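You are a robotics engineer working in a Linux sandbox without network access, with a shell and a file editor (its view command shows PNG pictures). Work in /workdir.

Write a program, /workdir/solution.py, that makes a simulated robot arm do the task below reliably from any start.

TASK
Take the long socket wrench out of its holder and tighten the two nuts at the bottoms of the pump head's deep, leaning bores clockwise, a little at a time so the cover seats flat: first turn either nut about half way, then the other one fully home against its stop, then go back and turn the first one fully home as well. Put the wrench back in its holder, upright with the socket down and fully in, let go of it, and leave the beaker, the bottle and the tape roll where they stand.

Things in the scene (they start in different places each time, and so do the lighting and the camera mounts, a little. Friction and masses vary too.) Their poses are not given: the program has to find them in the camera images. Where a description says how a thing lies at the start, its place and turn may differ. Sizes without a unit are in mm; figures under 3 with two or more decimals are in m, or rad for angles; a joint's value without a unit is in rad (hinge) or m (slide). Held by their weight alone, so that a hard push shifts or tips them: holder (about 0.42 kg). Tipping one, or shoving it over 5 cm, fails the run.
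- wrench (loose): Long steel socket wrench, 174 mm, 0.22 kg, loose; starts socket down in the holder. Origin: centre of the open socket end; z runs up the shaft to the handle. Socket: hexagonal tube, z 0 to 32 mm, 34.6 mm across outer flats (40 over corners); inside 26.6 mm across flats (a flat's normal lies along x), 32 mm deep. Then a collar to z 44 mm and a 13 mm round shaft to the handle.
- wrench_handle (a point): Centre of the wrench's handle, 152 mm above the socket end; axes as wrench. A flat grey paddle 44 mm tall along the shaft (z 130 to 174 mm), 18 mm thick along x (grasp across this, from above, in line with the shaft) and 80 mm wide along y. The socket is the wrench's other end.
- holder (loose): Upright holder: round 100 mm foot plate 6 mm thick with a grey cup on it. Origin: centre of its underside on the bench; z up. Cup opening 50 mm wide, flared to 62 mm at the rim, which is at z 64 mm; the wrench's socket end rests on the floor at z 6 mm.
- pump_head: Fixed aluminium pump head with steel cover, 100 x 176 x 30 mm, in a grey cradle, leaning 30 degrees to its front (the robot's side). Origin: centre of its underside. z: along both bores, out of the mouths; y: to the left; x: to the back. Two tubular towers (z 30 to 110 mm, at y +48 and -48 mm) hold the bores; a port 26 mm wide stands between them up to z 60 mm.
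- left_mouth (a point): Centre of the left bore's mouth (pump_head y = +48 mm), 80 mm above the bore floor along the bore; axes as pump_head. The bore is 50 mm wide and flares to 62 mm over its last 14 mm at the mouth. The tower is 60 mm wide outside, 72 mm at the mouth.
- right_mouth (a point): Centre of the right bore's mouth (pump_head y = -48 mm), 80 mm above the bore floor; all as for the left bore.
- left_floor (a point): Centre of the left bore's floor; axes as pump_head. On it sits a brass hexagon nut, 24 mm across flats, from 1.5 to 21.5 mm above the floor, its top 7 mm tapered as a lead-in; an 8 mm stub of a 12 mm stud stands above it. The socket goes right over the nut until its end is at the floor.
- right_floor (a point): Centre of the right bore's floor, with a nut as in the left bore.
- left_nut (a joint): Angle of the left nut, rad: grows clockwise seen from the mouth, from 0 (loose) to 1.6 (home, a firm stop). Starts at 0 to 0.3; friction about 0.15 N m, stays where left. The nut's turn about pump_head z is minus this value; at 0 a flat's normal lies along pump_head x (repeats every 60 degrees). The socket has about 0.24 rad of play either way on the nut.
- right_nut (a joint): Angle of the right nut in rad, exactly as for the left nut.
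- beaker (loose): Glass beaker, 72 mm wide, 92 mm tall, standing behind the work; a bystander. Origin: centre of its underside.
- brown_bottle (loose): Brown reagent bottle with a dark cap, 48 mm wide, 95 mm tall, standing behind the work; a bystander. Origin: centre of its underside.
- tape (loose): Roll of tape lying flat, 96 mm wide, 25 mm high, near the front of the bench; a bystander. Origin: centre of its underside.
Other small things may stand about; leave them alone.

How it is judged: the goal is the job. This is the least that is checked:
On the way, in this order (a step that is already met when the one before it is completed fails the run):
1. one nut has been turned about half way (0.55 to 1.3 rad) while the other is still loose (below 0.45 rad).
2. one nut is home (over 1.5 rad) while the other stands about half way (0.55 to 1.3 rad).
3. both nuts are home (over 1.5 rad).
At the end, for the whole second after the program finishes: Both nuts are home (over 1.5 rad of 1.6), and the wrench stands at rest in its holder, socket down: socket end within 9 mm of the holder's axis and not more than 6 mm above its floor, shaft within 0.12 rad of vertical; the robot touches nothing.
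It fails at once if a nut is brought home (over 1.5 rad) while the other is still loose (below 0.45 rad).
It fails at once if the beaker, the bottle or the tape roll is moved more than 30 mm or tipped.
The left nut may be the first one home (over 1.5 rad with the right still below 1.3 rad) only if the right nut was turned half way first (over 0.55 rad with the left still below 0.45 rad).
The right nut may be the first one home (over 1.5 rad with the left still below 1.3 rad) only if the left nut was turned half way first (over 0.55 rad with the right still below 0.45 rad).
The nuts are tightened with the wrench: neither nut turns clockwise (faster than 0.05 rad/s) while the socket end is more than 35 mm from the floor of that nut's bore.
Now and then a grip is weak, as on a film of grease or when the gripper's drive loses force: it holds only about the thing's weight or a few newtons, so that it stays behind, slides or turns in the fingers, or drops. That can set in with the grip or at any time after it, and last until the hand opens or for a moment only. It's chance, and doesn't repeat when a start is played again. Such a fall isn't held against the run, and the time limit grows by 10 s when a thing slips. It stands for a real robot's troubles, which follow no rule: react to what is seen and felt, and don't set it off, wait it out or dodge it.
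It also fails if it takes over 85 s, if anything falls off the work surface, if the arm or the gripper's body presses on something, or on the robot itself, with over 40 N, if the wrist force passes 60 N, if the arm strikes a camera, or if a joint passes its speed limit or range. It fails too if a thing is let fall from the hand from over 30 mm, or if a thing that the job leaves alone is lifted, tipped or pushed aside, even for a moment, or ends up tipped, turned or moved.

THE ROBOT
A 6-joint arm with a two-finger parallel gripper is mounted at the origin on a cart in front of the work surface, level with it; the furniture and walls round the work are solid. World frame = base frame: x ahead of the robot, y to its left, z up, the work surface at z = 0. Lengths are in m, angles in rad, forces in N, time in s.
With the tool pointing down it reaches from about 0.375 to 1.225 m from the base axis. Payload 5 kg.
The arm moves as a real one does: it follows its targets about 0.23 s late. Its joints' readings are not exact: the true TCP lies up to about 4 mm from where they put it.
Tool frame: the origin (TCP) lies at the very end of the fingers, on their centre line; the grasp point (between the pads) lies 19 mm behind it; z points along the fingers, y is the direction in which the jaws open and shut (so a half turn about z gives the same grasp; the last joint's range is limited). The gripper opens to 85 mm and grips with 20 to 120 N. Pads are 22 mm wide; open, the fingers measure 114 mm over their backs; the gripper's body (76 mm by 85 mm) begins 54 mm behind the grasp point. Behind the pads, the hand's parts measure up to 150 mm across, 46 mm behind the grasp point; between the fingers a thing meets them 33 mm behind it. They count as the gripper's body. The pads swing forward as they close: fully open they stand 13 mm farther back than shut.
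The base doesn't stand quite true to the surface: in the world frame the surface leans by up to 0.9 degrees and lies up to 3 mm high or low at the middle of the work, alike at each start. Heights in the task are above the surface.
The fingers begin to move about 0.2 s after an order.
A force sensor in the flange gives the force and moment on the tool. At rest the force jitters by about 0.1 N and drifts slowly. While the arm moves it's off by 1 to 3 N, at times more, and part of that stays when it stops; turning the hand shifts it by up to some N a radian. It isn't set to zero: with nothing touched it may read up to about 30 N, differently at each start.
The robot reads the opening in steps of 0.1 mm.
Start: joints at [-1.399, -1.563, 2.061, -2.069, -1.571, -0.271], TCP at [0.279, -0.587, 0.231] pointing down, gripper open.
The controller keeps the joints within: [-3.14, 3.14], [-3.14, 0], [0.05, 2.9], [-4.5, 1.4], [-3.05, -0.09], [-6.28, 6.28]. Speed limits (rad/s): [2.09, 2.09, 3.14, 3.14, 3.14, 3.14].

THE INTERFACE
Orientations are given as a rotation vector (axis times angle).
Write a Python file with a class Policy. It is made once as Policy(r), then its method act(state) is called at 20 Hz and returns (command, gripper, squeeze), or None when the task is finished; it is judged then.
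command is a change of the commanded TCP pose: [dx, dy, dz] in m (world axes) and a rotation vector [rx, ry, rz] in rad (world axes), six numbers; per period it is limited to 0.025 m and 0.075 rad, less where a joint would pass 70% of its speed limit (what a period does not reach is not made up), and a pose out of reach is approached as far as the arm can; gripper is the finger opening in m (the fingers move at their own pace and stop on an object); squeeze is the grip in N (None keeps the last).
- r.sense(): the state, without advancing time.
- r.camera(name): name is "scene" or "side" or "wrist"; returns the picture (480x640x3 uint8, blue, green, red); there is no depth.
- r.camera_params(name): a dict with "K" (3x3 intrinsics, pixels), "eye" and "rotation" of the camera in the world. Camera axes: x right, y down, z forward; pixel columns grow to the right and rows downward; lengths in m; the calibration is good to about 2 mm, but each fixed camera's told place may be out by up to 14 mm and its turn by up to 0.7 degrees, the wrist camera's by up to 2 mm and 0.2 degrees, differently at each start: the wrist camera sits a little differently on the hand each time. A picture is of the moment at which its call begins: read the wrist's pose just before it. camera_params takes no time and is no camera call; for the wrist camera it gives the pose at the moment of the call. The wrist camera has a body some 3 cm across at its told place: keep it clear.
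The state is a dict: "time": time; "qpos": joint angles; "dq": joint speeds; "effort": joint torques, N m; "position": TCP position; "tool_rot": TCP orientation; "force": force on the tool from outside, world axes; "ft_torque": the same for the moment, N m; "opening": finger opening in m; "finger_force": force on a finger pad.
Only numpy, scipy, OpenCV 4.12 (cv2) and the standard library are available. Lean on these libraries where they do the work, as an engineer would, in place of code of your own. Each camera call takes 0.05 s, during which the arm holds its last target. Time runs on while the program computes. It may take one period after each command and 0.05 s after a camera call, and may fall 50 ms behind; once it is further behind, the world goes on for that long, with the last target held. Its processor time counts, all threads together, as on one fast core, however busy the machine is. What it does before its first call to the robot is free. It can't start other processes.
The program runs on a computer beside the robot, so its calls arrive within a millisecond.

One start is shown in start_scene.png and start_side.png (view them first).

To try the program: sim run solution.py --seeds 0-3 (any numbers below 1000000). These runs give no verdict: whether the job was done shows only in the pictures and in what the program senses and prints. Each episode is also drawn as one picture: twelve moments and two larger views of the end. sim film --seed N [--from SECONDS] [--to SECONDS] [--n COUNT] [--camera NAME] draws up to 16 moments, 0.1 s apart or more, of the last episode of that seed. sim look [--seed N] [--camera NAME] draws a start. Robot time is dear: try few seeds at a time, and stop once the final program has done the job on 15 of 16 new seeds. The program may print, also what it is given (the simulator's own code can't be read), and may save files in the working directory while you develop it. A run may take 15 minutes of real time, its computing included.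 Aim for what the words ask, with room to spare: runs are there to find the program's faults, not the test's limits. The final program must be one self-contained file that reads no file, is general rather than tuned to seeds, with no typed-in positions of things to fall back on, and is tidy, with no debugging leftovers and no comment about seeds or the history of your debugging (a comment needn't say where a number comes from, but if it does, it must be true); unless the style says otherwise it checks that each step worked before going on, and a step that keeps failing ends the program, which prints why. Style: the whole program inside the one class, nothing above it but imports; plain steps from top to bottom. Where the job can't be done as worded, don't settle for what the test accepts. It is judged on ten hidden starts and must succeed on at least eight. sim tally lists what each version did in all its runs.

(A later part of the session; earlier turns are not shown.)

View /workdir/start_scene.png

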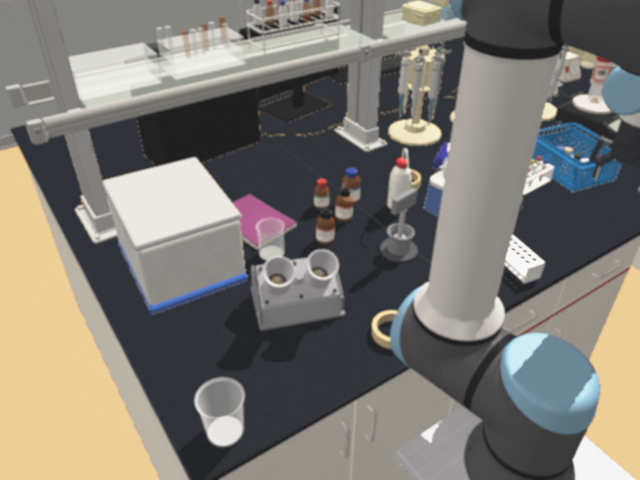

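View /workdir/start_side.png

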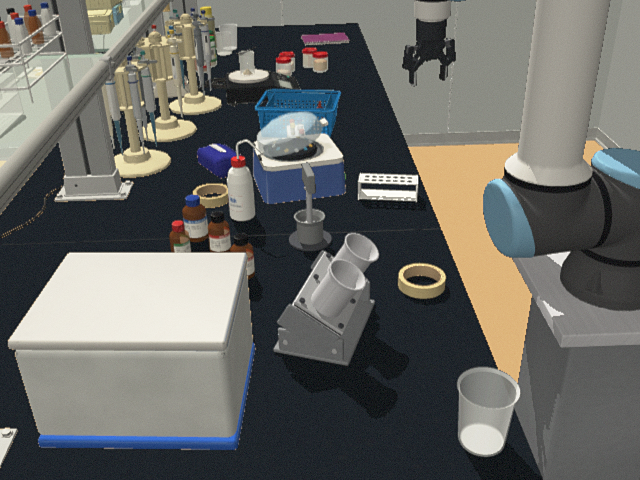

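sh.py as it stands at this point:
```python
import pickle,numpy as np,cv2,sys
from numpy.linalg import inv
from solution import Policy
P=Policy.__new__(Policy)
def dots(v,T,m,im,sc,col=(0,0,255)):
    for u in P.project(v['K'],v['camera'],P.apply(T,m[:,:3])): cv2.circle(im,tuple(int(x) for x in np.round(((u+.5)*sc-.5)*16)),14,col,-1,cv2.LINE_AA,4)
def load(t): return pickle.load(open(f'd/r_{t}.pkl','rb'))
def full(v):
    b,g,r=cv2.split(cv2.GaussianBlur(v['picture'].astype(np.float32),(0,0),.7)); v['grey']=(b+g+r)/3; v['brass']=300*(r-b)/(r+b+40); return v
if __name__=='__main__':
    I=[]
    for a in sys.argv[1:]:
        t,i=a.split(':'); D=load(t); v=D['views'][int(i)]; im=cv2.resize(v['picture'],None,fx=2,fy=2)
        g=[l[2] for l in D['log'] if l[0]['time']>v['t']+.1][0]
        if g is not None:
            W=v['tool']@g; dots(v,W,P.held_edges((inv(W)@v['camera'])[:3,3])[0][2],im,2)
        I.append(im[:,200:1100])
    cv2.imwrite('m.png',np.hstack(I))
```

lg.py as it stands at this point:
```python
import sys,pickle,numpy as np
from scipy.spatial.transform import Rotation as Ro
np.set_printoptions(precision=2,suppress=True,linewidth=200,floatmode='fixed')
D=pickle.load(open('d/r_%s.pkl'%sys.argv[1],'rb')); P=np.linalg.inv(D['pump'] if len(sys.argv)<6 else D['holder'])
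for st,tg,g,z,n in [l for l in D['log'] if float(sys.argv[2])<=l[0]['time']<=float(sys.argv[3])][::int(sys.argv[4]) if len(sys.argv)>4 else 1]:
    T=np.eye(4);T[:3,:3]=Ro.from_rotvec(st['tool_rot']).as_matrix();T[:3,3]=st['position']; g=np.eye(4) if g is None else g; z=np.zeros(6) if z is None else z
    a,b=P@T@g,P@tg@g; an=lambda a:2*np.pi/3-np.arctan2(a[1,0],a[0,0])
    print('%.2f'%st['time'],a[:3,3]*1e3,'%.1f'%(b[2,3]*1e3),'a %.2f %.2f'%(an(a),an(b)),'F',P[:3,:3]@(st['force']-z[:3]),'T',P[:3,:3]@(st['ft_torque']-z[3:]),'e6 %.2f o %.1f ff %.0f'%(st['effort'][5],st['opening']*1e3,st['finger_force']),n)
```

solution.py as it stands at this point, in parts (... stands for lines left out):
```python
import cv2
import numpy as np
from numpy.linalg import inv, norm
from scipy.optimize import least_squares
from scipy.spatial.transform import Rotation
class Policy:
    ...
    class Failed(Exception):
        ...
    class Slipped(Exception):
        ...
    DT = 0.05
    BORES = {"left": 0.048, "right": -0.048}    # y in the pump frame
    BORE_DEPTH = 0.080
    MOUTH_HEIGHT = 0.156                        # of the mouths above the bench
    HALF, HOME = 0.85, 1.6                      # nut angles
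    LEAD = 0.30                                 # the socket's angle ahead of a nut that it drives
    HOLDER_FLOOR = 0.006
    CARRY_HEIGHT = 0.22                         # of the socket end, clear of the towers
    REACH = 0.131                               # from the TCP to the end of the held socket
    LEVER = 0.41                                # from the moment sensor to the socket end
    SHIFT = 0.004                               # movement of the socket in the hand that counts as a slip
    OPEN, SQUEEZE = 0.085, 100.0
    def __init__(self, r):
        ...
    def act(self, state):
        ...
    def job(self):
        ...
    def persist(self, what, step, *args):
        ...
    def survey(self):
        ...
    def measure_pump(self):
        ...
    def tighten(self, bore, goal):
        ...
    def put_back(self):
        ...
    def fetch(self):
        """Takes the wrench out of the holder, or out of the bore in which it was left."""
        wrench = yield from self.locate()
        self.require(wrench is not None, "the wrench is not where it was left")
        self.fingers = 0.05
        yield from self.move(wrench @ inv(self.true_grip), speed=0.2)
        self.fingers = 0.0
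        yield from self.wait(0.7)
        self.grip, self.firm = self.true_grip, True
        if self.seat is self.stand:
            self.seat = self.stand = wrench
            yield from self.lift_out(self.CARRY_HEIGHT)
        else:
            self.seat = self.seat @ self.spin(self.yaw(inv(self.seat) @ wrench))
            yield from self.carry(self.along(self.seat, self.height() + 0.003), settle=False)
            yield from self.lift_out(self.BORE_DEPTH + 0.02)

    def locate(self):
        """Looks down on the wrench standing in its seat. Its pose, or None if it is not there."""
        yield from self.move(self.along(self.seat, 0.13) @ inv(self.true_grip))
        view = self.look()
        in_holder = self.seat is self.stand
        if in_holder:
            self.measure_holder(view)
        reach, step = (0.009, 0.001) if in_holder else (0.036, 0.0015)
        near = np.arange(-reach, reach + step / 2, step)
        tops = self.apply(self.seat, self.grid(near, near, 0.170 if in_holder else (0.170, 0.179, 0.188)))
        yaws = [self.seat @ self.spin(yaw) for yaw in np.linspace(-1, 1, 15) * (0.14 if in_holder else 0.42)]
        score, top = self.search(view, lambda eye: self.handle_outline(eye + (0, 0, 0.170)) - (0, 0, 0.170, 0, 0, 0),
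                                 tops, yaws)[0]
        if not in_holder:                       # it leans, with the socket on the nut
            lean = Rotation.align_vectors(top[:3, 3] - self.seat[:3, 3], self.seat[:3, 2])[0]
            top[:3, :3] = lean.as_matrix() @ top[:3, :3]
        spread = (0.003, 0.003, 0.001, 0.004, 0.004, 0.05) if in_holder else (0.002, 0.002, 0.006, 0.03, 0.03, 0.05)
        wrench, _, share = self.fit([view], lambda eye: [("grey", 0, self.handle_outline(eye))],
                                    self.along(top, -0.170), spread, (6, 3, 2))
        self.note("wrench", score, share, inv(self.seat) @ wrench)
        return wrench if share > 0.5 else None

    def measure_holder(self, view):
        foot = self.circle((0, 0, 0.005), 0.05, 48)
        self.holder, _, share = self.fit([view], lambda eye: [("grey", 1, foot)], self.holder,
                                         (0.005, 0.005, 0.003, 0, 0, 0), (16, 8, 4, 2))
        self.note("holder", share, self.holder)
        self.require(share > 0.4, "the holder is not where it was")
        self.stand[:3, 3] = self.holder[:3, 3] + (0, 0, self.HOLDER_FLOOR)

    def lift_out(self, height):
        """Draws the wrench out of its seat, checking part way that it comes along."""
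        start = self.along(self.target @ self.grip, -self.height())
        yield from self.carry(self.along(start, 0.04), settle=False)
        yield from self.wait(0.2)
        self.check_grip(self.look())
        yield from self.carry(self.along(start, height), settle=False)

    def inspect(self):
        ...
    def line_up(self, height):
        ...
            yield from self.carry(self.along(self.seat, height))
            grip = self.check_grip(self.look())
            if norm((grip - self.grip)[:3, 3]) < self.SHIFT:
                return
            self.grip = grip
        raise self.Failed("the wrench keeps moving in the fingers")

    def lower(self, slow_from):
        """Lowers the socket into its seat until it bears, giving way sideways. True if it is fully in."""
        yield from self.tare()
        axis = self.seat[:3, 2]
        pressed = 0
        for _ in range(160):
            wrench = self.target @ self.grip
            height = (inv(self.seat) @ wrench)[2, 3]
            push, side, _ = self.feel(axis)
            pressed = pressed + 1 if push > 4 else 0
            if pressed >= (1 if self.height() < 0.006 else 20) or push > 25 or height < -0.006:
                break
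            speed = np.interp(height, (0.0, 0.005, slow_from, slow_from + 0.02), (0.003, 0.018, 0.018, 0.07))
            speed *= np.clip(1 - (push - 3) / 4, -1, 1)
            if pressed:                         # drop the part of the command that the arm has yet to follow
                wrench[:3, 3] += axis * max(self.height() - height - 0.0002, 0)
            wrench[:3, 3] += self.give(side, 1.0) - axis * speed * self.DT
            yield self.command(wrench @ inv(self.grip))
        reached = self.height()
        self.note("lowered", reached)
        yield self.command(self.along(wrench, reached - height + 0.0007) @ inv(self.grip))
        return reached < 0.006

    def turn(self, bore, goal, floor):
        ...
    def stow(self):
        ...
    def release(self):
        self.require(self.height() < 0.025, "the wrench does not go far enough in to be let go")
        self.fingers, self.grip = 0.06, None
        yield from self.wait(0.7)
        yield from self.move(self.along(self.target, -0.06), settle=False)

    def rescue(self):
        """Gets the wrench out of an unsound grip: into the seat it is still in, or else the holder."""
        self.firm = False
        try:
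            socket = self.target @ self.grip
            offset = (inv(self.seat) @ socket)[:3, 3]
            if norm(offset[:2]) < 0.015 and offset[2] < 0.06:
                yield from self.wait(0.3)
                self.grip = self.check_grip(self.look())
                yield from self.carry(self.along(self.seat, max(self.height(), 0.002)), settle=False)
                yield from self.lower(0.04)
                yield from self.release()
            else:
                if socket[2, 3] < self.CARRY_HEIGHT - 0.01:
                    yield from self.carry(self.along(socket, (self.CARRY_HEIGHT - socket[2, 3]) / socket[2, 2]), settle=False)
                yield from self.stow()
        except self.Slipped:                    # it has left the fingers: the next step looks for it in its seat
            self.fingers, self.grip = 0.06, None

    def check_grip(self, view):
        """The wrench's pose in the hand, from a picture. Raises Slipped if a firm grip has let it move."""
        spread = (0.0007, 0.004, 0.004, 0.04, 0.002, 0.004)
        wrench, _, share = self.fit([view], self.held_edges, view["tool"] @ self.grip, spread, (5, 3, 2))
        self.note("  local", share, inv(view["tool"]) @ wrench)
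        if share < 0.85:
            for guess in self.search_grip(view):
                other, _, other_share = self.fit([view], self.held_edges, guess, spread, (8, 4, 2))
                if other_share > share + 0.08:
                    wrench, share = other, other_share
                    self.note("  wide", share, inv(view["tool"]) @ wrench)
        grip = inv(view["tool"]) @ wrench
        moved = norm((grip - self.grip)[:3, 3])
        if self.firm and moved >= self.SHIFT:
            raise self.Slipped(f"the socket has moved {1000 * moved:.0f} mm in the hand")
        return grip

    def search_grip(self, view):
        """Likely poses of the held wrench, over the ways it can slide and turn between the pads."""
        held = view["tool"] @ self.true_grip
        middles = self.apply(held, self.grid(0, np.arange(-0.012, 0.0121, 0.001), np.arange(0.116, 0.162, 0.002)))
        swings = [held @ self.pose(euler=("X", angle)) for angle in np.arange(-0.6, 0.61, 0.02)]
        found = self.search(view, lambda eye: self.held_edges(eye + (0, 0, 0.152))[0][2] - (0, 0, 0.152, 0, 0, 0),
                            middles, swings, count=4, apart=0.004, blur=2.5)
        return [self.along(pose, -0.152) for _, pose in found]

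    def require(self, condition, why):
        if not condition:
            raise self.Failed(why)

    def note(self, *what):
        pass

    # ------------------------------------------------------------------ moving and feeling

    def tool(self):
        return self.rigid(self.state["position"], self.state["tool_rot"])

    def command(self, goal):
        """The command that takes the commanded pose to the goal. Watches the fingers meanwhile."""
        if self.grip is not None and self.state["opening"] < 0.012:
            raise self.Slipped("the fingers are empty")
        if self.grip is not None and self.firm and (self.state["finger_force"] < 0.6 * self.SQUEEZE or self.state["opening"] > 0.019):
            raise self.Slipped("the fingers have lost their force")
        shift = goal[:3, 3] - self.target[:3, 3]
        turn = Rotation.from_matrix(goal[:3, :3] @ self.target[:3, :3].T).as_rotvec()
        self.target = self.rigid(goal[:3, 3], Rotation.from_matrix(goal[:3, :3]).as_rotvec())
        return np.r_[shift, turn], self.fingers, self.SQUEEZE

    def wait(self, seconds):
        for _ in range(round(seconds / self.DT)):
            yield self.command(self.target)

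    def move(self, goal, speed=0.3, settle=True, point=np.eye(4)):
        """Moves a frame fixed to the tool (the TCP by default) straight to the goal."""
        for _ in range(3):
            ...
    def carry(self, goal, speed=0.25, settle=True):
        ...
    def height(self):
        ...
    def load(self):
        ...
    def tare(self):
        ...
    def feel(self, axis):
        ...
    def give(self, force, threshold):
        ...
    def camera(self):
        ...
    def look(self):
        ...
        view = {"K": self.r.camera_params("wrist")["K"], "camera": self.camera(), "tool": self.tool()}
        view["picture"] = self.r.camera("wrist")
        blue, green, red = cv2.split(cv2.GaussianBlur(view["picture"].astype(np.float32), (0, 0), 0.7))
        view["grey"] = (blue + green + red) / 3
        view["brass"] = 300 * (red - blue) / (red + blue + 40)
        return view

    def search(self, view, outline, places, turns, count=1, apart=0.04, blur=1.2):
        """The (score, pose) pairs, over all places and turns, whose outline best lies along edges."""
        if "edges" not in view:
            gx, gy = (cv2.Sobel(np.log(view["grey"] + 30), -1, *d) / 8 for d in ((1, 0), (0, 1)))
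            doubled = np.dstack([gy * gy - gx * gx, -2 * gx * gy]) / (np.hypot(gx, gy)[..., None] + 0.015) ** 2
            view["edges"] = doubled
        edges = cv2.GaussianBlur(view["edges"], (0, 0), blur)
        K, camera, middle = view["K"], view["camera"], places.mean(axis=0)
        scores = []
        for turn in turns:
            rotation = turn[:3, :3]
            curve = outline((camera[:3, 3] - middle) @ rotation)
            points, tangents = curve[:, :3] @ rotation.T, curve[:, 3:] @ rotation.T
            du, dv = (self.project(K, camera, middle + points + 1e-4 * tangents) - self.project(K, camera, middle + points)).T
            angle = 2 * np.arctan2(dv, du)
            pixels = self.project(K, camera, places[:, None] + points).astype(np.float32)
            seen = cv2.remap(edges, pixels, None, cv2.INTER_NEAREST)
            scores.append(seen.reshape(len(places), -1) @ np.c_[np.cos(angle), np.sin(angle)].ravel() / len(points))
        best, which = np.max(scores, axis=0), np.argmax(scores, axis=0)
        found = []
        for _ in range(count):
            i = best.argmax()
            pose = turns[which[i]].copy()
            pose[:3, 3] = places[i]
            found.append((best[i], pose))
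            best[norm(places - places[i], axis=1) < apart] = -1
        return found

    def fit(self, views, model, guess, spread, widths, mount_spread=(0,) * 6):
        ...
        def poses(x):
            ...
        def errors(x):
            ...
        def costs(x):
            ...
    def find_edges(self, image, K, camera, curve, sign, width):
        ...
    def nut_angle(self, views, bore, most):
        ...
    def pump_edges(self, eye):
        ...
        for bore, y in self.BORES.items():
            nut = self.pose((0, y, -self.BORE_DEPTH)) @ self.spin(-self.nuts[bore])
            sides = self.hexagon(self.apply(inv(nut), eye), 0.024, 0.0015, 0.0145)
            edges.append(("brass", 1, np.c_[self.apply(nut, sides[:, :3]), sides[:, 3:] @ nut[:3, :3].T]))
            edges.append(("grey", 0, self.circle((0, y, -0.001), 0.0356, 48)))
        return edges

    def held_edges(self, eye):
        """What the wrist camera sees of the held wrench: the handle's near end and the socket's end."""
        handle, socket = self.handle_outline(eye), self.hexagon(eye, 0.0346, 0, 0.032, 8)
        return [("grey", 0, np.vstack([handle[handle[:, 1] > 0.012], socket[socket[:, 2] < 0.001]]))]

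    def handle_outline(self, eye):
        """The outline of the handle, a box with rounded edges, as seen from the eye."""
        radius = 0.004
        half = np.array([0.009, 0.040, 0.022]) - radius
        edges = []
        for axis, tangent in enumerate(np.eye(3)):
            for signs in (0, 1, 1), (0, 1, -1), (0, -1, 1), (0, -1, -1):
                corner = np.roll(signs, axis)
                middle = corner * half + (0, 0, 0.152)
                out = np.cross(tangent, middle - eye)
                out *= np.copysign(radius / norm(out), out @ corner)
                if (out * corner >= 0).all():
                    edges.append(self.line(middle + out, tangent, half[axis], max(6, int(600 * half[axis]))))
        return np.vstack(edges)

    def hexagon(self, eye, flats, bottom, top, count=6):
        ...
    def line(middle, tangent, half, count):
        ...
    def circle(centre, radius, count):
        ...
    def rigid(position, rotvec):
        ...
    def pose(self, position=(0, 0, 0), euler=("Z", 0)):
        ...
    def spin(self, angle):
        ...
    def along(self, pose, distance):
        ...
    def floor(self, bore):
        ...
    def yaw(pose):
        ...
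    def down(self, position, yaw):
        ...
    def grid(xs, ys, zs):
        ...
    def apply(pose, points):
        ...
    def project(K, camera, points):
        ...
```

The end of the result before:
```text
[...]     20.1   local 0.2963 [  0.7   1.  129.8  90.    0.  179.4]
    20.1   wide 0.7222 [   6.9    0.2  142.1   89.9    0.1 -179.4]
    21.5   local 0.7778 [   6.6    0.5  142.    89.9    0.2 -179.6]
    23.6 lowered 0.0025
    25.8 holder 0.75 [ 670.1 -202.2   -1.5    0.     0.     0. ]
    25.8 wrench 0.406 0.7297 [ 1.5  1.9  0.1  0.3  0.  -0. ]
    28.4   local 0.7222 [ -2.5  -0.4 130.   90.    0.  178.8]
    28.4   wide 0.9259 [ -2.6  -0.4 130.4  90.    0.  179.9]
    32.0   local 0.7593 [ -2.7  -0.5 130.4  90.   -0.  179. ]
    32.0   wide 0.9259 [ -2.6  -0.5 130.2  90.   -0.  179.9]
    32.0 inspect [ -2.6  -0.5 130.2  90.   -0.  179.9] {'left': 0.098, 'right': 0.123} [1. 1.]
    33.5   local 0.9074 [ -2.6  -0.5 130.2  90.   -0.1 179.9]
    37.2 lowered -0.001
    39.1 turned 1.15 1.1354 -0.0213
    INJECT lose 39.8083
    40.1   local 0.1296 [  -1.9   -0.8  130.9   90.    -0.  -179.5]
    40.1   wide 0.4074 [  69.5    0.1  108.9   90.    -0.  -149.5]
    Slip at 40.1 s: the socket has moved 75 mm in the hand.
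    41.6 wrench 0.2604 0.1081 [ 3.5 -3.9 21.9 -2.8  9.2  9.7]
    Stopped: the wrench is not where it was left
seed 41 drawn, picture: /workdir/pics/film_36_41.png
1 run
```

```bash
cd /workdir; python3 - <<'E'
from sh import *
I=[]
for t,t0,t1 in(('239406',36,45),('272338',39,44),('272338',17,21)):
    for v in load(t)['views']:
        if t0<v['t']<t1:
            im=v['picture'].copy(); cv2.putText(im,'%s %.1f'%(t,v['t']),(5,25),0,.8,(0,255,255),2); I.append(im)
while len(I)%3: I.append(I[0]*0)
cv2.imwrite('m.png',np.vstack([np.hstack(I[i:i+3]) for i in range(0,len(I),3)]))
E
python3 lg.py 272338 39.5 41 | cut -c1-170;  python3 lg.py 239406 39.8 43 2| cut -c1-170
```

View /workdir/m.png

```text
39.51 [ -0.42  48.00 -80.45] -75.2 a 1.00 0.96 F [ 1.35 -0.96 -0.25] T [-0.22 -0.03 -0.00] e6 1.48 o 16.9 ff 99 persist/tighten/lift_out/carry/move
39.56 [ -0.46  48.02 -80.38] -69.8 a 0.99 0.96 F [ 0.90 -1.02  0.08] T [-0.17 -0.02 -0.00] e6 1.15 o 16.9 ff 99 persist/tighten/lift_out/carry/move
39.61 [ -0.55  48.04 -79.92] -63.4 a 0.98 0.96 F [ 1.26 -0.75 -0.61] T [-0.12 -0.02 -0.00] e6 0.79 o 16.9 ff 99 persist/tighten/lift_out/carry/move
39.66 [ -0.62  48.04 -78.65] -56.7 a 0.97 0.96 F [ 0.57 -1.03 -1.47] T [-0.13 -0.01 -0.00] e6 0.52 o 16.9 ff 99 persist/tighten/lift_out/carry/move
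39.71 [ -0.66  48.04 -76.30] -50.3 a 0.96 0.96 F [ 0.55 -0.52 -0.93] T [-0.11 -0.01 -0.00] e6 0.32 o 16.9 ff 99 persist/tighten/lift_out/carry/move
39.76 [ -0.66  48.03 -72.83] -45.0 a 0.96 0.96 F [ 1.39 -0.80 -1.23] T [-0.08  0.01 -0.01] e6 0.19 o 16.9 ff 99 persist/tighten/lift_out/carry/move
39.81 [ -0.60  48.02 -68.42] -41.2 a 0.96 0.96 F [ 0.77 -0.10 -1.21] T [-0.06  0.03 -0.01] e6 0.13 o 17.0 ff 98 persist/tighten/lift_out/carry/move
39.86 [ -0.49  48.00 -63.39] -39.9 a 0.96 0.96 F [ 0.11 -0.83 -1.00] T [-0.06  0.03 -0.01] e6 0.11 o 17.0 ff 98 persist/tighten/lift_out/carry/move
39.91 [ -0.36  47.99 -58.19] -39.9 a 0.96 0.96 F [ 0.23 -0.71  0.03] T [-0.07  0.03 -0.01] e6 0.11 o 17.0 ff 98 persist/tighten/lift_out/wait
39.96 [ -0.22  47.99 -53.33] -39.9 a 0.96 0.96 F [ 0.58 -0.28  0.12] T [-0.05  0.03 -0.01] e6 0.12 o 17.0 ff 98 persist/tighten/lift_out/wait
40.01 [ -0.13  47.99 -49.29] -39.9 a 0.96 0.96 F [ 0.44 -0.35  1.21] T [-0.05  0.02 -0.01] e6 0.13 o 17.0 ff 98 persist/tighten/lift_out/wait
40.06 [  0.08  47.97 -46.20] -39.9 a 0.96 0.96 F [ 1.80 -0.45  2.97] T [-0.05 -0.40 -0.00] e6 0.10 o 17.0 ff 98 persist/tighten/lift_out/wait
40.11 [  0.16  47.95 -44.04] -39.9 a 0.96 0.96 F [ 1.87 -0.62  3.04] T [-0.12 -0.33 -0.01] e6 0.07 o 17.0 ff 98 persist/rescue/wait
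40.33 [  0.03  47.99 -40.49] -39.9 a 0.96 0.96 F [ 1.88 -0.31  2.25] T [-0.07 -0.37 -0.01] e6 0.02 o 17.0 ff 98 persist/rescue/wait
40.38 [ -0.00  47.99 -40.27] -39.9 a 0.96 0.96 F [ 2.24 -0.73  1.83] T [-0.12 -0.44 -0.01] e6 0.01 o 17.0 ff 98 persist/rescue/wait
40.42 [-1.94 49.28 90.10] 91.9 a -0.62 -0.61 F [ 2.03 -0.52  2.07] T [-0.11 -0.41 -0.00] e6 0.02 o 0.0 ff 98 persist/tighten/fetch/locate/move
40.48 [-1.98 49.29 90.18] 96.1 a -0.62 -0.60 F [ 2.13 -0.74  1.99] T [-0.11 -0.41 -0.01] e6 0.03 o 24.0 ff 0 persist/tighten/fetch/locate/move
40.52 [-2.02 49.29 90.32] 102.6 a -0.62 -0.59 F [ 1.92 -0.61  1.86] T [-0.11 -0.41  0.00] e6 0.14 o 24.0 ff 0 persist/tighten/fetch/locate/move
40.58 [-2.06 49.28 90.88] 110.8 a -0.61 -0.57 F [ 1.84 -0.56  1.27] T [-0.10 -0.40 -0.00] e6 0.44 o 24.0 ff 0 persist/tighten/fetch/locate/move
40.62 [-2.09 49.25 92.36] 120.3 a -0.61 -0.55 F [ 1.42 -1.19  0.81] T [-0.10 -0.38  0.00] e6 0.58 o 24.0 ff 0 persist/tighten/fetch/locate/move
40.67 [-2.07 49.20 95.15] 130.5 a -0.60 -0.53 F [ 1.38 -0.56  0.52] T [-0.09 -0.38 -0.00] e6 0.64 o 24.0 ff 0 persist/tighten/fetch/locate/move
40.73 [-1.94 49.11 99.45] 140.9 a -0.60 -0.51 F [ 2.35 -0.10  0.88] T [-0.05 -0.38  0.00] e6 0.62 o 29.9 ff 0 persist/tighten/fetch/locate/move
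40.77 [ -1.72  48.99 105.22] 151.1 a -0.58 -0.49 F [ 1.26 -0.11  0.87] T [-0.04 -0.40 -0.00] e6 0.55 o 37.3 ff 0 persist/tighten/fetch/locate/move
40.83 [ -1.41  48.83 112.30] 160.5 a -0.57 -0.46 F [1.86 1.52 1.52] T [-0.06 -0.39 -0.01] e6 0.41 o 44.7 ff 0 persist/tighten/fetch/locate/move
40.88 [ -1.05  48.65 120.39] 168.7 a -0.55 -0.45 F [ 1.25 -0.27  1.40] T [-0.05 -0.39 -0.01] e6 0.27 o 52.2 ff 0 persist/tighten/fetch/locate/move
40.92 [ -0.67  48.46 129.17] 175.2 a -0.53 -0.43 F [ 4.22 -0.59  2.75] T [-0.07 -0.41 -0.01] e6 0.08 o 59.0 ff 0 persist/tighten/fetch/locate/move
40.98 [ -0.30  48.27 138.23] 179.5 a -0.51 -0.42 F [2.78 0.25 3.05] T [-0.06 -0.40 -0.01] e6 -0.09 o 59.9 ff 0 persist/tighten/fetch/locate/move
39.83 [ -0.00 -47.99 180.99] 174.6 a -0.28 -0.30 F [-0.71  3.10 11.75] T [ 0.99  0.41 -0.15] e6 -0.02 o 60.0 ff 0 persist/tighten/fetch/move
39.93 [ -0.04 -48.03 180.37] 157.9 a -0.28 -0.34 F [-0.24  3.28 12.10] T [ 0.98  0.37 -0.16] e6 -0.48 o 60.0 ff 0 persist/tighten/fetch/move
40.03 [ -0.95 -48.12 175.54] 134.7 a -0.30 -0.39 F [-0.03  2.46 13.04] T [ 0.99  0.34 -0.16] e6 -0.79 o 54.2 ff 0 persist/tighten/fetch/move
40.13 [ -3.32 -48.50 163.74] 108.6 a -0.32 -0.46 F [-0.38  2.35 13.90] T [ 1.00  0.39 -0.16] e6 -0.77 o 50.0 ff 0 persist/tighten/fetch/move
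40.23 [ -7.20 -48.98 145.04] 83.5 a -0.37 -0.52 F [-0.55  2.88 11.64] T [ 1.02  0.46 -0.16] e6 -0.52 o 50.0 ff 0 persist/tighten/fetch/move
40.33 [-12.15 -49.57 121.84] 63.1 a -0.42 -0.57 F [ 0.22  3.49 11.13] T [ 1.03  0.55 -0.17] e6 -0.17 o 50.0 ff 0 persist/tighten/fetch/move
40.43 [-17.65 -49.91  97.64] 51.1 a -0.48 -0.59 F [ 0.16  3.03 11.32] T [ 1.03  0.66 -0.16] e6 0.25 o 50.0 ff 0 persist/tighten/fetch/move
40.53 [-23.11 -49.63  76.41] 49.4 a -0.53 -0.60 F [-1.05  2.21 10.95] T [ 1.03  0.77 -0.15] e6 0.70 o 50.0 ff 0 persist/tighten/fetch/move/wait
40.63 [-27.64 -48.69  61.84] 49.4 a -0.56 -0.60 F [-2.26  2.85  9.26] T [ 1.05  0.87 -0.16] e6 0.91 o 50.0 ff 0 persist/tighten/fetch/move/wait
40.73 [-30.24 -47.75  54.55] 49.4 a -0.58 -0.60 F [-1.64  2.53 11.85] T [ 1.06  0.84 -0.15] e6 0.53 o 50.0 ff 0 persist/tighten/fetch/move/wait
40.83 [-31.31 -47.22  51.49] 49.4 a -0.59 -0.60 F [-1.75  2.83 11.63] T [ 1.05  0.82 -0.16] e6 0.26 o 50.0 ff 0 persist/tighten/fetch/move
40.93 [-31.77 -46.95  50.23] 49.4 a -0.59 -0.60 F [-1.43  2.99 11.87] T [ 1.06  0.80 -0.16] e6 0.11 o 50.0 ff 0 persist/tighten/fetch/move
41.03 [-31.93 -46.84  49.73] 49.4 a -0.60 -0.60 F [-1.32  3.25 11.46] T [ 1.05  0.79 -0.16] e6 0.06 o 50.0 ff 0 persist/tighten/fetch/move
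41.13 [-31.99 -46.79  49.52] 49.4 a -0.60 -0.60 F [-1.23  3.29 11.56] T [ 1.05  0.78 -0.16] e6 0.02 o 50.0 ff 0 persist/tighten/fetch/move
41.23 [-32.01 -46.77  49.44] 49.4 a -0.60 -0.60 F [-1.27  3.10 11.48] T [ 1.06  0.79 -0.16] e6 0.00 o 50.0 ff 0 persist/tighten/fetch/wait
41.33 [-32.02 -46.76  49.41] 49.4 a -0.60 -0.60 F [-1.14  3.04 11.69] T [ 1.05  0.78 -0.16] e6 0.00 o 50.0 ff 0 persist/tighten/fetch/wait
41.43 [-32.03 -46.76  49.40] 49.4 a -0.60 -0.60 F [-1.22  2.98 11.68] T [ 1.05  0.78 -0.16] e6 -0.00 o 44.2 ff 0 persist/tighten/fetch/wait
41.53 [-32.03 -46.76  49.39] 49.4 a -0.60 -0.60 F [-1.19  2.95 11.46] T [ 1.05  0.78 -0.16] e6 0.01 o 29.2 ff 0 persist/tighten/fetch/wait
41.63 [-31.82 -46.72  49.51] 49.4 a -0.60 -0.60 F [-0.28  5.54 17.15] T [2.11 0.20 0.14] e6 0.01 o 16.9 ff 97 persist/tighten/fetch/wait
41.73 [-31.79 -46.68  49.53] 49.4 a -0.60 -0.60 F [-1.20  5.31 17.05] T [2.00 0.33 0.11] e6 0.03 o 16.9 ff 97 persist/tighten/fetch/wait
41.83 [-31.80 -46.68  49.52] 49.4 a -0.60 -0.60 F [-1.31  5.21 16.78] T [1.98 0.34 0.10] e6 0.03 o 16.9 ff 97 persist/tighten/fetch/wait
41.93 [ -0.95 -49.16 -77.77] -77.1 a 0.95 0.96 F [-1.40  5.20 17.02] T [1.99 0.32 0.10] e6 0.04 o 16.9 ff 97 persist/tighten/fetch/carry/move
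42.03 [ -1.20 -49.04 -77.92] -75.6 a 0.95 0.96 F [-2.91  5.10 20.48] T [1.98 0.12 0.06] e6 0.39 o 16.9 ff 97 persist/tighten/fetch/carry/move
42.13 [ -1.30 -49.37 -78.60] -74.8 a 0.96 0.95 F [-3.95  6.35 21.21] T [2.19 0.44 0.05] e6 0.37 o 16.9 ff 98 persist/tighten/fetch/carry/move
42.23 [ -1.08 -49.64 -79.06] -68.7 a 0.96 0.95 F [-3.91  5.88  9.13] T [ 1.84  1.64 -0.05] e6 -0.15 o 16.9 ff 97 persist/tighten/fetch/lift_out/carry/move
42.33 [ -0.27 -49.20 -77.05] -55.3 a 0.96 0.95 F [-3.52  4.86  8.99] T [ 1.50  2.00 -0.10] e6 -0.49 o 16.9 ff 97 persist/tighten/fetch/lift_out/carry/move
42.43 [ -0.35 -48.65 -71.64] -41.9 a 0.96 0.95 F [-3.23  2.42  8.27] T [ 0.89  1.95 -0.14] e6 -0.35 o 16.9 ff 97 persist/tighten/fetch/lift_out/carry/move
42.53 [ -0.16 -48.41 -61.98] -35.8 a 0.96 0.95 F [-1.44  3.12  9.55] T [ 1.04  0.71 -0.14] e6 -0.20 o 16.9 ff 98 persist/tighten/fetch/lift_out/carry/move
42.63 [  0.17 -48.30 -50.94] -35.8 a 0.95 0.95 F [-0.80  3.22  8.87] T [ 1.02  0.72 -0.13] e6 0.14 o 16.9 ff 98 persist/tighten/fetch/lift_out/wait
42.73 [  0.19 -48.23 -43.01] -35.8 a 0.95 0.95 F [-1.19  3.12 10.16] T [ 1.02  0.75 -0.13] e6 0.18 o 16.9 ff 98 persist/tighten/fetch/lift_out/wait
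```

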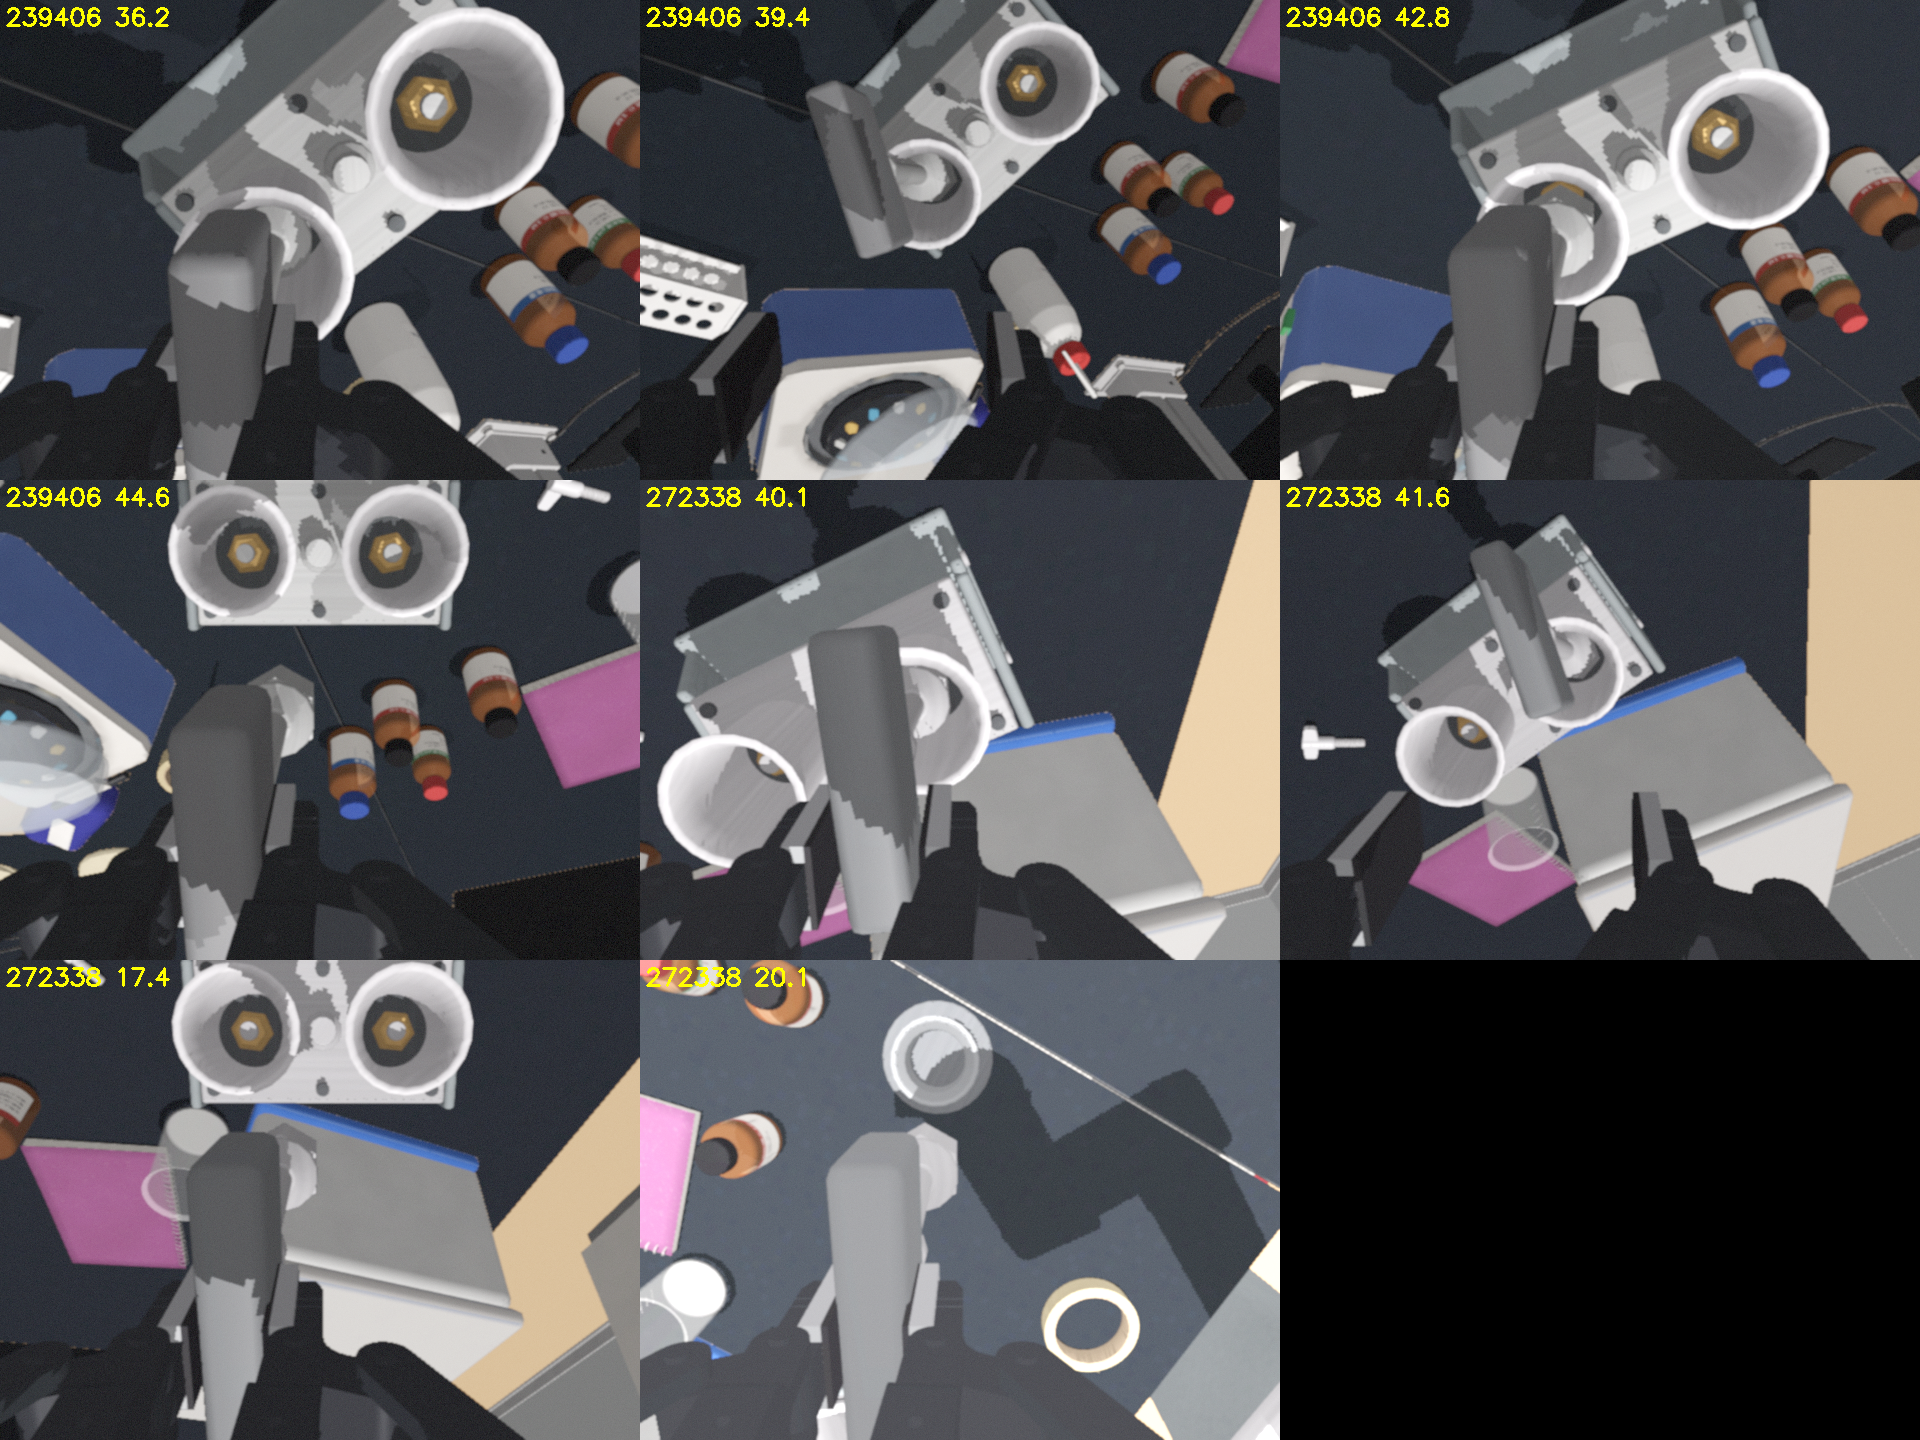

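```bash
cd /workdir; python3 - <<'E'
s=open('solution.py').read()
a=s.index("    def locate"); b=s.index("    def measure_holder")
s=s[:a]+'''    def locate(self):
        """Looks down on the wrench standing in its seat. Its pose, or None if it is not there."""
        yield from self.move(self.along(self.seat, 0.13) @ inv(self.true_grip))
        view = self.look()
        if self.seat is self.stand:
            self.measure_holder(view)
            guesses, spread = self.search_holder(view), (0.003, 0.003, 0.001, 0.004, 0.004, 0.05)
        else:
            guesses, spread = self.search_bore(view), (0.002, 0.002, 0.006, 0.03, 0.03, 0.05)
        fits = [self.fit([view], lambda eye: [("grey", 0, self.handle_outline(eye))], guess, spread, (6, 3, 2))
                for guess in guesses]
        wrench, _, share = max(fits, key=lambda f: f[2])
        self.note("wrench", share, inv(self.seat) @ wrench)
        return wrench if share > 0.5 else None

'''+s[b:]
a=s.index("    def check_grip"); b=s.index("    def require")
body=s[a:b]; s=s[:a]+s[b:]
a=s.index("    def measure_holder"); b=s.index("    def lift_out"); mh=s[a:b]; s=s[:a]+s[b:]
new=mh+'''    def check_grip(self, view):
        """The wrench's pose in the hand. Raises Slipped if a grip that is relied on has let it move."""
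        spread = (0.0007, 0.004, 0.004, 0.04, 0.002, 0.004)
        wrench, _, share = self.fit([view], self.held_edges, view["tool"] @ self.grip, spread, (5, 3, 2))
        self.note("  local", share, inv(view["tool"]) @ wrench)
        if share < 0.85:
            fits = [self.fit([view], self.held_edges, guess, spread, (8, 4, 2)) for guess in self.search_hand(view)]
            other, _, other_share = max(fits, key=lambda f: f[2])
            self.note("  wide", other_share, inv(view["tool"]) @ other)
            if other_share > max(share + 0.08, 0.55):
                wrench, share = other, other_share
        seen = share > 0.45
        grip = inv(view["tool"]) @ wrench if seen else self.grip
        if self.firm and not (seen and norm((grip - self.grip)[:3, 3]) < self.SHIFT):
            raise self.Slipped("the wrench has moved in the hand")
        return grip

    def search_holder(self, view):
        """Likely poses of the wrench standing upright in the holder."""
        near = np.arange(-0.009, 0.0091, 0.001)
        yaws = [self.stand @ self.spin(yaw) for yaw in np.arange(-0.3, 0.31, 0.02)]
        found = self.search(view, self.handle_outline, self.apply(self.stand, self.grid(near, near, 0)), yaws,
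                            count=3, apart=0.002)
        return [pose for _, pose in found]

    def search_bore(self, view):
        """Likely poses of the wrench left in a bore, where it tips forward until it meets the tower."""
        floor = self.pump.copy()
        floor[:3, 3] = self.seat[:3, 3]
        leans = self.grid(np.arange(-0.34, 0.05, 0.012), np.arange(-0.14, 0.141, 0.012), 1)
        leans /= norm(leans, axis=1, keepdims=True)
        handles = self.apply(floor, np.vstack([0.154 * leans, 0.168 * leans]))
        turns = [floor @ self.pose(euler=("YZ", (lean, self.yaw(inv(floor) @ self.seat) + yaw)))
                 for lean in (0, -0.13, -0.26) for yaw in np.arange(-0.6, 0.61, 0.05)]
        guesses = []
        for _, pose in self.search(view, self.handle_outline, handles, turns, count=4, apart=0.005, pivot=self.HANDLE):
            handle = self.along(pose, self.HANDLE)
            tip = Rotation.align_vectors(handle[:3, 3] - floor[:3, 3], handle[:3, 2])[0]
            handle[:3, :3] = tip.as_matrix() @ handle[:3, :3]
            guesses.append(self.along(handle, -self.HANDLE))
        return guesses

    def search_hand(self, view):
        """Likely poses of the held wrench, over the ways it can slide and turn between the pads."""
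        held = view["tool"] @ self.true_grip
        handles = self.apply(held, self.grid(0, np.arange(-0.014, 0.0141, 0.001), np.arange(0.114, 0.162, 0.002)))
        swings = [held @ self.pose(euler=("X", angle)) for angle in np.arange(-0.6, 0.61, 0.02)]
        found = self.search(view, self.held_outline, handles, swings, count=4, apart=0.004, blur=2.5, pivot=self.HANDLE)
        return [pose for _, pose in found]

'''
s=s.replace("    def search(self",new+"    def search(self")
s=s.replace('''apart=0.04, blur=1.2):
        """The (score, pose) pairs, over all places and turns, whose outline best lies along edges."""''','''apart=0.04, blur=1.2, pivot=0.0):
        """The (score, pose) pairs, over all places and turns, whose outline best lies along edges.

        The places are those of the point at `pivot` on the thing's z axis.
        """''')
s=s.replace('''            curve = outline((camera[:3, 3] - middle) @ rotation)
            points, tangents = curve[:, :3] @ rotation.T,''','''            curve = outline((camera[:3, 3] - middle) @ rotation + (0, 0, pivot))
            points, tangents = (curve[:, :3] - (0, 0, pivot)) @ rotation.T,''').replace("found.append((best[i], pose))","found.append((best[i], self.along(pose, -pivot)))")
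s=s.replace('''    def held_edges(self, eye):
''','''    def held_edges(self, eye):
        return [("grey", 0, self.held_outline(eye))]

    def held_outline(self, eye):
''').replace('''return [("grey", 0, np.vstack([handle[handle[:, 1] > 0.012], socket[socket[:, 2] < 0.001]]))]''','''return np.vstack([handle[handle[:, 1] > 0.012], socket[socket[:, 2] < 0.001]])''')
s=s.replace("corner * half + (0, 0, 0.152)","corner * half + (0, 0, self.HANDLE)").replace("    REACH =","    HANDLE = 0.152                              # from the socket end to the handle's centre\n    REACH =")
s=s.replace('''        self.fingers = 0.05
''','''        if self.seat is not self.stand:
            yield from self.move(self.along(wrench, 0.07) @ inv(self.true_grip), settle=False)
        self.fingers = 0.05
''')
s=s.replace("def lower(self, slow_from):","def lower(self, slow_from, slow=0.018):").replace("(0.003, 0.018, 0.018, 0.07)","(0.003, slow, slow, 0.07)").replace("self.lower(0.04)","self.lower(0.06, slow=0.011)").replace("self.height() < 0.025","self.height() < 0.045").replace("for _ in range(160)","for _ in range(180)")
open('solution.py','w').write(s)
E
cat >> inj.py <<'E'
    def line_up(s,h):
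        yield from super().line_up(h)
        if BEND and s.nuts['left']>.5:
            b=BEND.pop(); print('BEND'); s.firm=False; s.SQUEEZE=20
            yield from s.carry(s.along(s.seat,.062),speed=.05)
            yield from s.move(s.target@s.pose((-b,0,0)),speed=.02,settle=False); yield from s.wait(.3)
            yield from s.move(s.target@s.pose((.004,0,0)),speed=.02,settle=False); s.SQUEEZE=100
            yield from s.move(s.along(s.target,-.04)); s.firm=True
            yield from s.inspect()
E
mk(){ (cat solution.py devtail.py; echo "FAULTS=$2; BEND=$3"; cat inj.py) > $1; }
mk f1.py "[('lose','lift_out',22,'s.height()>.02'),('dip','lower',48,'s.height()<.04')]" "[]"
mk f2.py "[('lose','lift_out',22,'s.height()>.005'),('swing2','lift_out',42,'s.height()>.005')]" "[]"
mk f3.py "[('dip','x',22,'0')]" "[.045]"
sim run f1.py --seeds 42 > o1.txt & sim run f2.py --seeds 41 > o2.txt & sim run f3.py --seeds 43 > o3.txt; wait; cat o1.txt o2.txt o3.txt | grep -vE "local (0.9|1.0)|holder 0|holder 1"
```

```text
seed 42: stopped at 85.00 s: out of time (85.0 s, 3.56 s of it while the program computed)
  peaks (forces smoothed over 0.04 s; joint_speed as a share of its limit): {'wrist_N': 37.51, 'joint_speed': 0.64}
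  printed:
    tag 247463
    8.0 pump fit 0.7619 [487.8 217.5 158.    4.9 -30.2   0.4] [ 0.9  0.7 -0.   0.   0.1 -0. ] {'left': 0.183, 'right': 0.245}
    11.4 wrench 0.8514 [0.9 0.4 0.1 0.3 0.1 0. ]
    17.8   local 0.8333 [  -0.6   -0.4  131.6   90.    -0.  -179.9]
    17.8   wide 0.8148 [  -0.6   -0.4  131.6   90.    -0.  -179.9]
    17.8 inspect [  -0.6   -0.4  131.6   90.    -0.  -179.9] {'left': 0.192, 'right': 0.246} [1. 1.]
    19.2   local 0.8704 [ -1.   -0.5 131.5  90.   -0.1 180. ]
    23.3 lowered -0.002
    25.1 turned 1.15 1.136 -0.0249
    INJECT lose 25.9917
    Slip at 26.5 s: the fingers are empty.
    27.5 wrench 0.6892 [ -4.5   1.4  13.3  19.1   0.5 -14.3]
    31.1   local 0.6667 [ -0.4   0.8 135.4  90.    0.  179.6]
    31.1   wide 0.7222 [ -1.2   0.5 139.3  89.9   0.1 179.5]
    Slip at 31.1 s: the wrench has moved in the hand.
    31.6   local 0.6111 [  0.5   1.1 133.8  90.    0.  179.8]
    31.6   wide 0.6111 [ -0.9   0.5 140.5  89.9   0.1 179.7]
    35.7 lowered 0.0062
    37.9 wrench 0.8378 [ -1.   -0.4   1.5   0.1  -3.1 -13.9]
    41.8   local 0.6667 [   1.    -0.   129.7   90.     0.  -179. ]
    41.8   wide 0.6667 [   1.6   -0.   129.7   90.     0.  -178.7]
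    43.8 missed [ 2.7  0.4  1.2  0.  -1.  -0.2]
    44.5   local 0.7778 [  -0.5   -0.1  129.8   90.     0.  -179.6]
    44.5   wide 0.8333 [ -1.9  -0.1 129.   90.    0.  179.8]
    44.5 inspect [  -0.5   -0.1  129.8   90.     0.  -179.6] {'left': 0.827, 'right': 0.246} [1. 1.]
    45.9   local 0.8704 [ -2.   -0.1 129.1  89.9   0.  179.8]
    INJECT dip 48.0333
    Slip at 48.0 s: the fingers have lost their force.
    48.3   local 0.6852 [  -1.4   -0.1  129.6   90.     0.  -179.9]
    48.3   wide 0.7407 [ -5.5  -0.1 128.6  90.    0.  178.4]
    51.4 lowered -0.0016
    53.8 wrench 0.7963 [  0.1   0.6   2.4   1.4   3.1 -13.2]
    57.5   local 0.6296 [  1.1   0.5 130.1  90.    0.  179.8]
    57.5   wide 0.5741 [   3.6    0.4  130.6   90.     0.  -179.2]
    59.4   local 0.7222 [  0.1   0.3 130.6  90.   -0.  179.4]
    59.4   wide 0.8148 [ -1.1   0.2 130.8  90.   -0.  179. ]
    59.4 inspect [ -1.1   0.2 130.8  90.   -0.  179. ] {'left': 0.825, 'right': 0.241} [1. 1.]
    60.7   local 0.8148 [ -1.4   0.3 129.6  90.1  -0.  178.7]
    60.7   wide 0.5926 [ -9.3   0.3 127.9  90.   -0.  175.4]
    64.7 lowered -0.0014
    67.4 turned 1.97 1.9596 0.1294
    68.5   local 0.6667 [ -0.6   0.4 130.8  90.    0.  179.1]
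    68.5   wide 0.5926 [   4.3    0.2  132.1   90.     0.  -178.9]
    71.0   local 0.8519 [ -1.4   0.3 130.5  90.    0.  178.8]
    71.0 inspect [ -1.4   0.3 130.5  90.    0.  178.8] {'left': 0.831, 'right': 1.609} [1. 1.]
    72.3   local 0.8519 [ -1.6   0.3 130.5  90.    0.  178.7]
    76.2 lowered -0.0013
    78.2 turned 1.97 1.9479 0.1051
    79.2   local 0.7407 [ -1.2   0.4 129.5  90.    0.  178.8]
    79.2   wide 0.6111 [   2.8    0.2  133.4   90.     0.  -179.5]
    81.8   local 0.8519 [ -1.4   0.3 130.4  90.   -0.  178.8]
    81.8 inspect [ -1.4   0.3 130.4  90.   -0.  178.8] {'left': 1.601, 'right': 1.605} [1. 1.]
seed 42 drawn, picture: /workdir/pics/film_40_42.png
1 run
seed 41: ran (56.74 s, 2.64 s of it while the program computed)
  peaks (forces smoothed over 0.04 s; joint_speed as a share of its limit): {'wrist_N': 23.6, 'joint_speed': 0.64}
  printed:
    tag 272338
    8.0 pump fit 0.7173 [545.2 185.2 159.2  16.5 -30.5   0.3] [ 0.1  1.2 -0.  -0.  -0.  -0. ] {'left': 0.094, 'right': 0.132}
    11.2 wrench 0.7838 [ 0.9  1.3  0.5 -1.4  0.1  0. ]
    13.8   local 0.8704 [ -1.1  -0.4 132.2  90.   -0.  179.7]
    17.2 inspect [ -1.1  -0.5 132.1  90.1  -0.1 179.8] {'left': 0.099, 'right': 0.127} [1. 1.]
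    22.3 lowered -0.0013
    24.2 turned 1.15 1.1355 -0.0175
    INJECT lose 24.9083
    25.2   local 0.3519 [ -0.3  -1.3 130.3  90.   -0.  180. ]
    25.2   wide 0.4074 [  70.4    0.2  111.2   90.    -0.  -150.3]
    Slip at 25.2 s: the wrench has moved in the hand.
    26.8 wrench 0.6892 [ -4.3   0.9  13.8  19.8   1.5 -14.7]
    30.5   local 0.4815 [  1.1   0.9 131.7  90.   -0.  179.8]
    30.5   wide 0.7593 [ -0.5   0.1 140.5  90.    0.  179.5]
    Slip at 30.5 s: the wrench has moved in the hand.
    31.0   local 0.5185 [  1.5   1.  131.5  90.    0.  179.8]
    31.0   wide 0.7593 [ -0.2   0.2 140.2  90.    0.  179.6]
    35.0 lowered 0.0004
    37.3 missed [ 2.1 -0.   1.1 -0.  -1.   0.1]
    37.9 wrench 0.8108 [ -1.2  -0.2   1.9  -1.   -3.2 -13.9]
    41.7   local 0.6667 [   1.3    0.1  129.5   90.     0.1 -179.6]
    41.7   wide 0.6481 [   1.6    0.1  129.5   90.     0.1 -179.5]
    INJECT swing2 42.0167
    Slip at 42.4 s: the fingers are empty.
    43.3 missed [ 1.2 -0.4  0.6  0.  -0.6 -0.1]
    43.9 wrench 0.8784 [  0.4  -1.2  -2.2  -0.1  -7.9 -12.2]
    47.8   local 0.8148 [  0.6   0.  125.5  89.9   0.1 179.9]
    47.8   wide 0.5926 [   3.4   -0.1  125.5   90.     0.  -179. ]
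    Slip at 47.8 s: the wrench has moved in the hand.
    48.3   local 0.8519 [  0.6   0.1 125.4  89.9   0.1 179.9]
    54.2 lowered -0.0005
    Stopped: could not turn the left nut to 0.85 rad
seed 41 drawn, picture: /workdir/pics/film_38_41.png
1 run
seed 43: ran (81.15 s, 1.6 s of it while the program computed)
  peaks (forces smoothed over 0.04 s; joint_speed as a share of its limit): {'wrist_N': 16.44, 'joint_speed': 0.64}
  printed:
    tag 246644
    7.7 pump fit 0.7292 [ 543.1 -233.7  155.7    5.7  -30.4    0.6] [-0.3  1.7 -0.  -0.  -0.  -0.1] {'left': 0.086, 'right': 0.099}
    11.1 wrench 0.8514 [ 1.   0.4  0.5  0.8  0.1 -0. ]
    17.3 inspect [   0.    -0.6  130.1   90.     0.  -180. ] {'left': 0.084, 'right': 0.106} [1. 1.]
    18.6   local 0.8704 [ -0.4  -0.6 130.2  90.    0.  179.9]
    22.4 lowered -0.0012
    24.3 turned 1.15 1.139 -0.0388
    25.4   local 0.8148 [   0.1   -0.6  130.3   90.     0.  -179.9]
    25.4   wide 0.8333 [   0.1   -0.6  130.1   90.     0.  -179.9]
    27.2 inspect [  -0.    -0.6  130.2   90.     0.  -180. ] {'left': 0.852, 'right': 0.104} [1. 1.]
    28.5   local 0.8519 [ -0.5  -0.5 130.1  90.    0.  179.9]
    BEND
    34.6   local 0.2037 [ -0.5  -0.4 130.6  90.    0.  179.3]
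    34.6   wide 0.9815 [  33.2   -0.5  126.5   90.     0.  -167.4]
    Slip at 34.6 s: the wrench has moved in the hand.
    37.6   local 0.2407 [ -0.   -0.7 131.8  90.    0.  179.6]
    37.6   wide 0.963 [  33.5   -0.4  126.5   90.     0.1 -167.3]
    41.0 lowered 0.0021
    43.3 wrench 0.8784 [ 0.7  0.   0.8 -0.4  0.1 -0. ]
    49.5 inspect [ -0.4  -0.5 130.3  90.    0.  180. ] {'left': 0.855, 'right': 0.107} [1. 1.]
    50.8   local 0.8519 [ -0.9  -0.6 130.5  90.    0.  179.8]
    54.5 lowered -0.0009
    57.3 turned 1.97 1.9478 0.124
    58.3   local 0.8333 [  -0.5   -0.6  130.5   90.     0.  -180. ]
    58.3   wide 0.8333 [  -0.5   -0.6  130.4   90.     0.  -180. ]
    60.9 inspect [  -0.3   -0.6  130.3   90.     0.  -180. ] {'left': 0.858, 'right': 1.589} [1. 1.]
    62.1   local 0.8889 [ -0.7  -0.7 130.2  90.    0.  179.9]
    66.0 lowered -0.0014
    67.8 turned 1.97 1.9446 0.1348
    68.9   local 0.8333 [  -0.3   -0.6  130.2   90.     0.  -179.9]
    68.9   wide 0.8519 [  -0.1   -0.5  129.4   90.     0.  -179.9]
    71.5 inspect [  -0.3   -0.5  130.2   90.     0.  -180. ] {'left': 1.605, 'right': 1.592} [1. 1.]
    77.4 lowered 0.0029
    79.7 wrench 0.9189 [-0.4  0.7  0.9 -0.2 -0.   0. ]
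    79.7 final [ 0.734 -0.371  0.937] [ 575.3  170.3    5.5 -148.9    0.1   -0. ]
    Done: both nuts are home and the wrench is in its holder.
seed 43 drawn, picture: /workdir/pics/film_39_43.png
1 run
```

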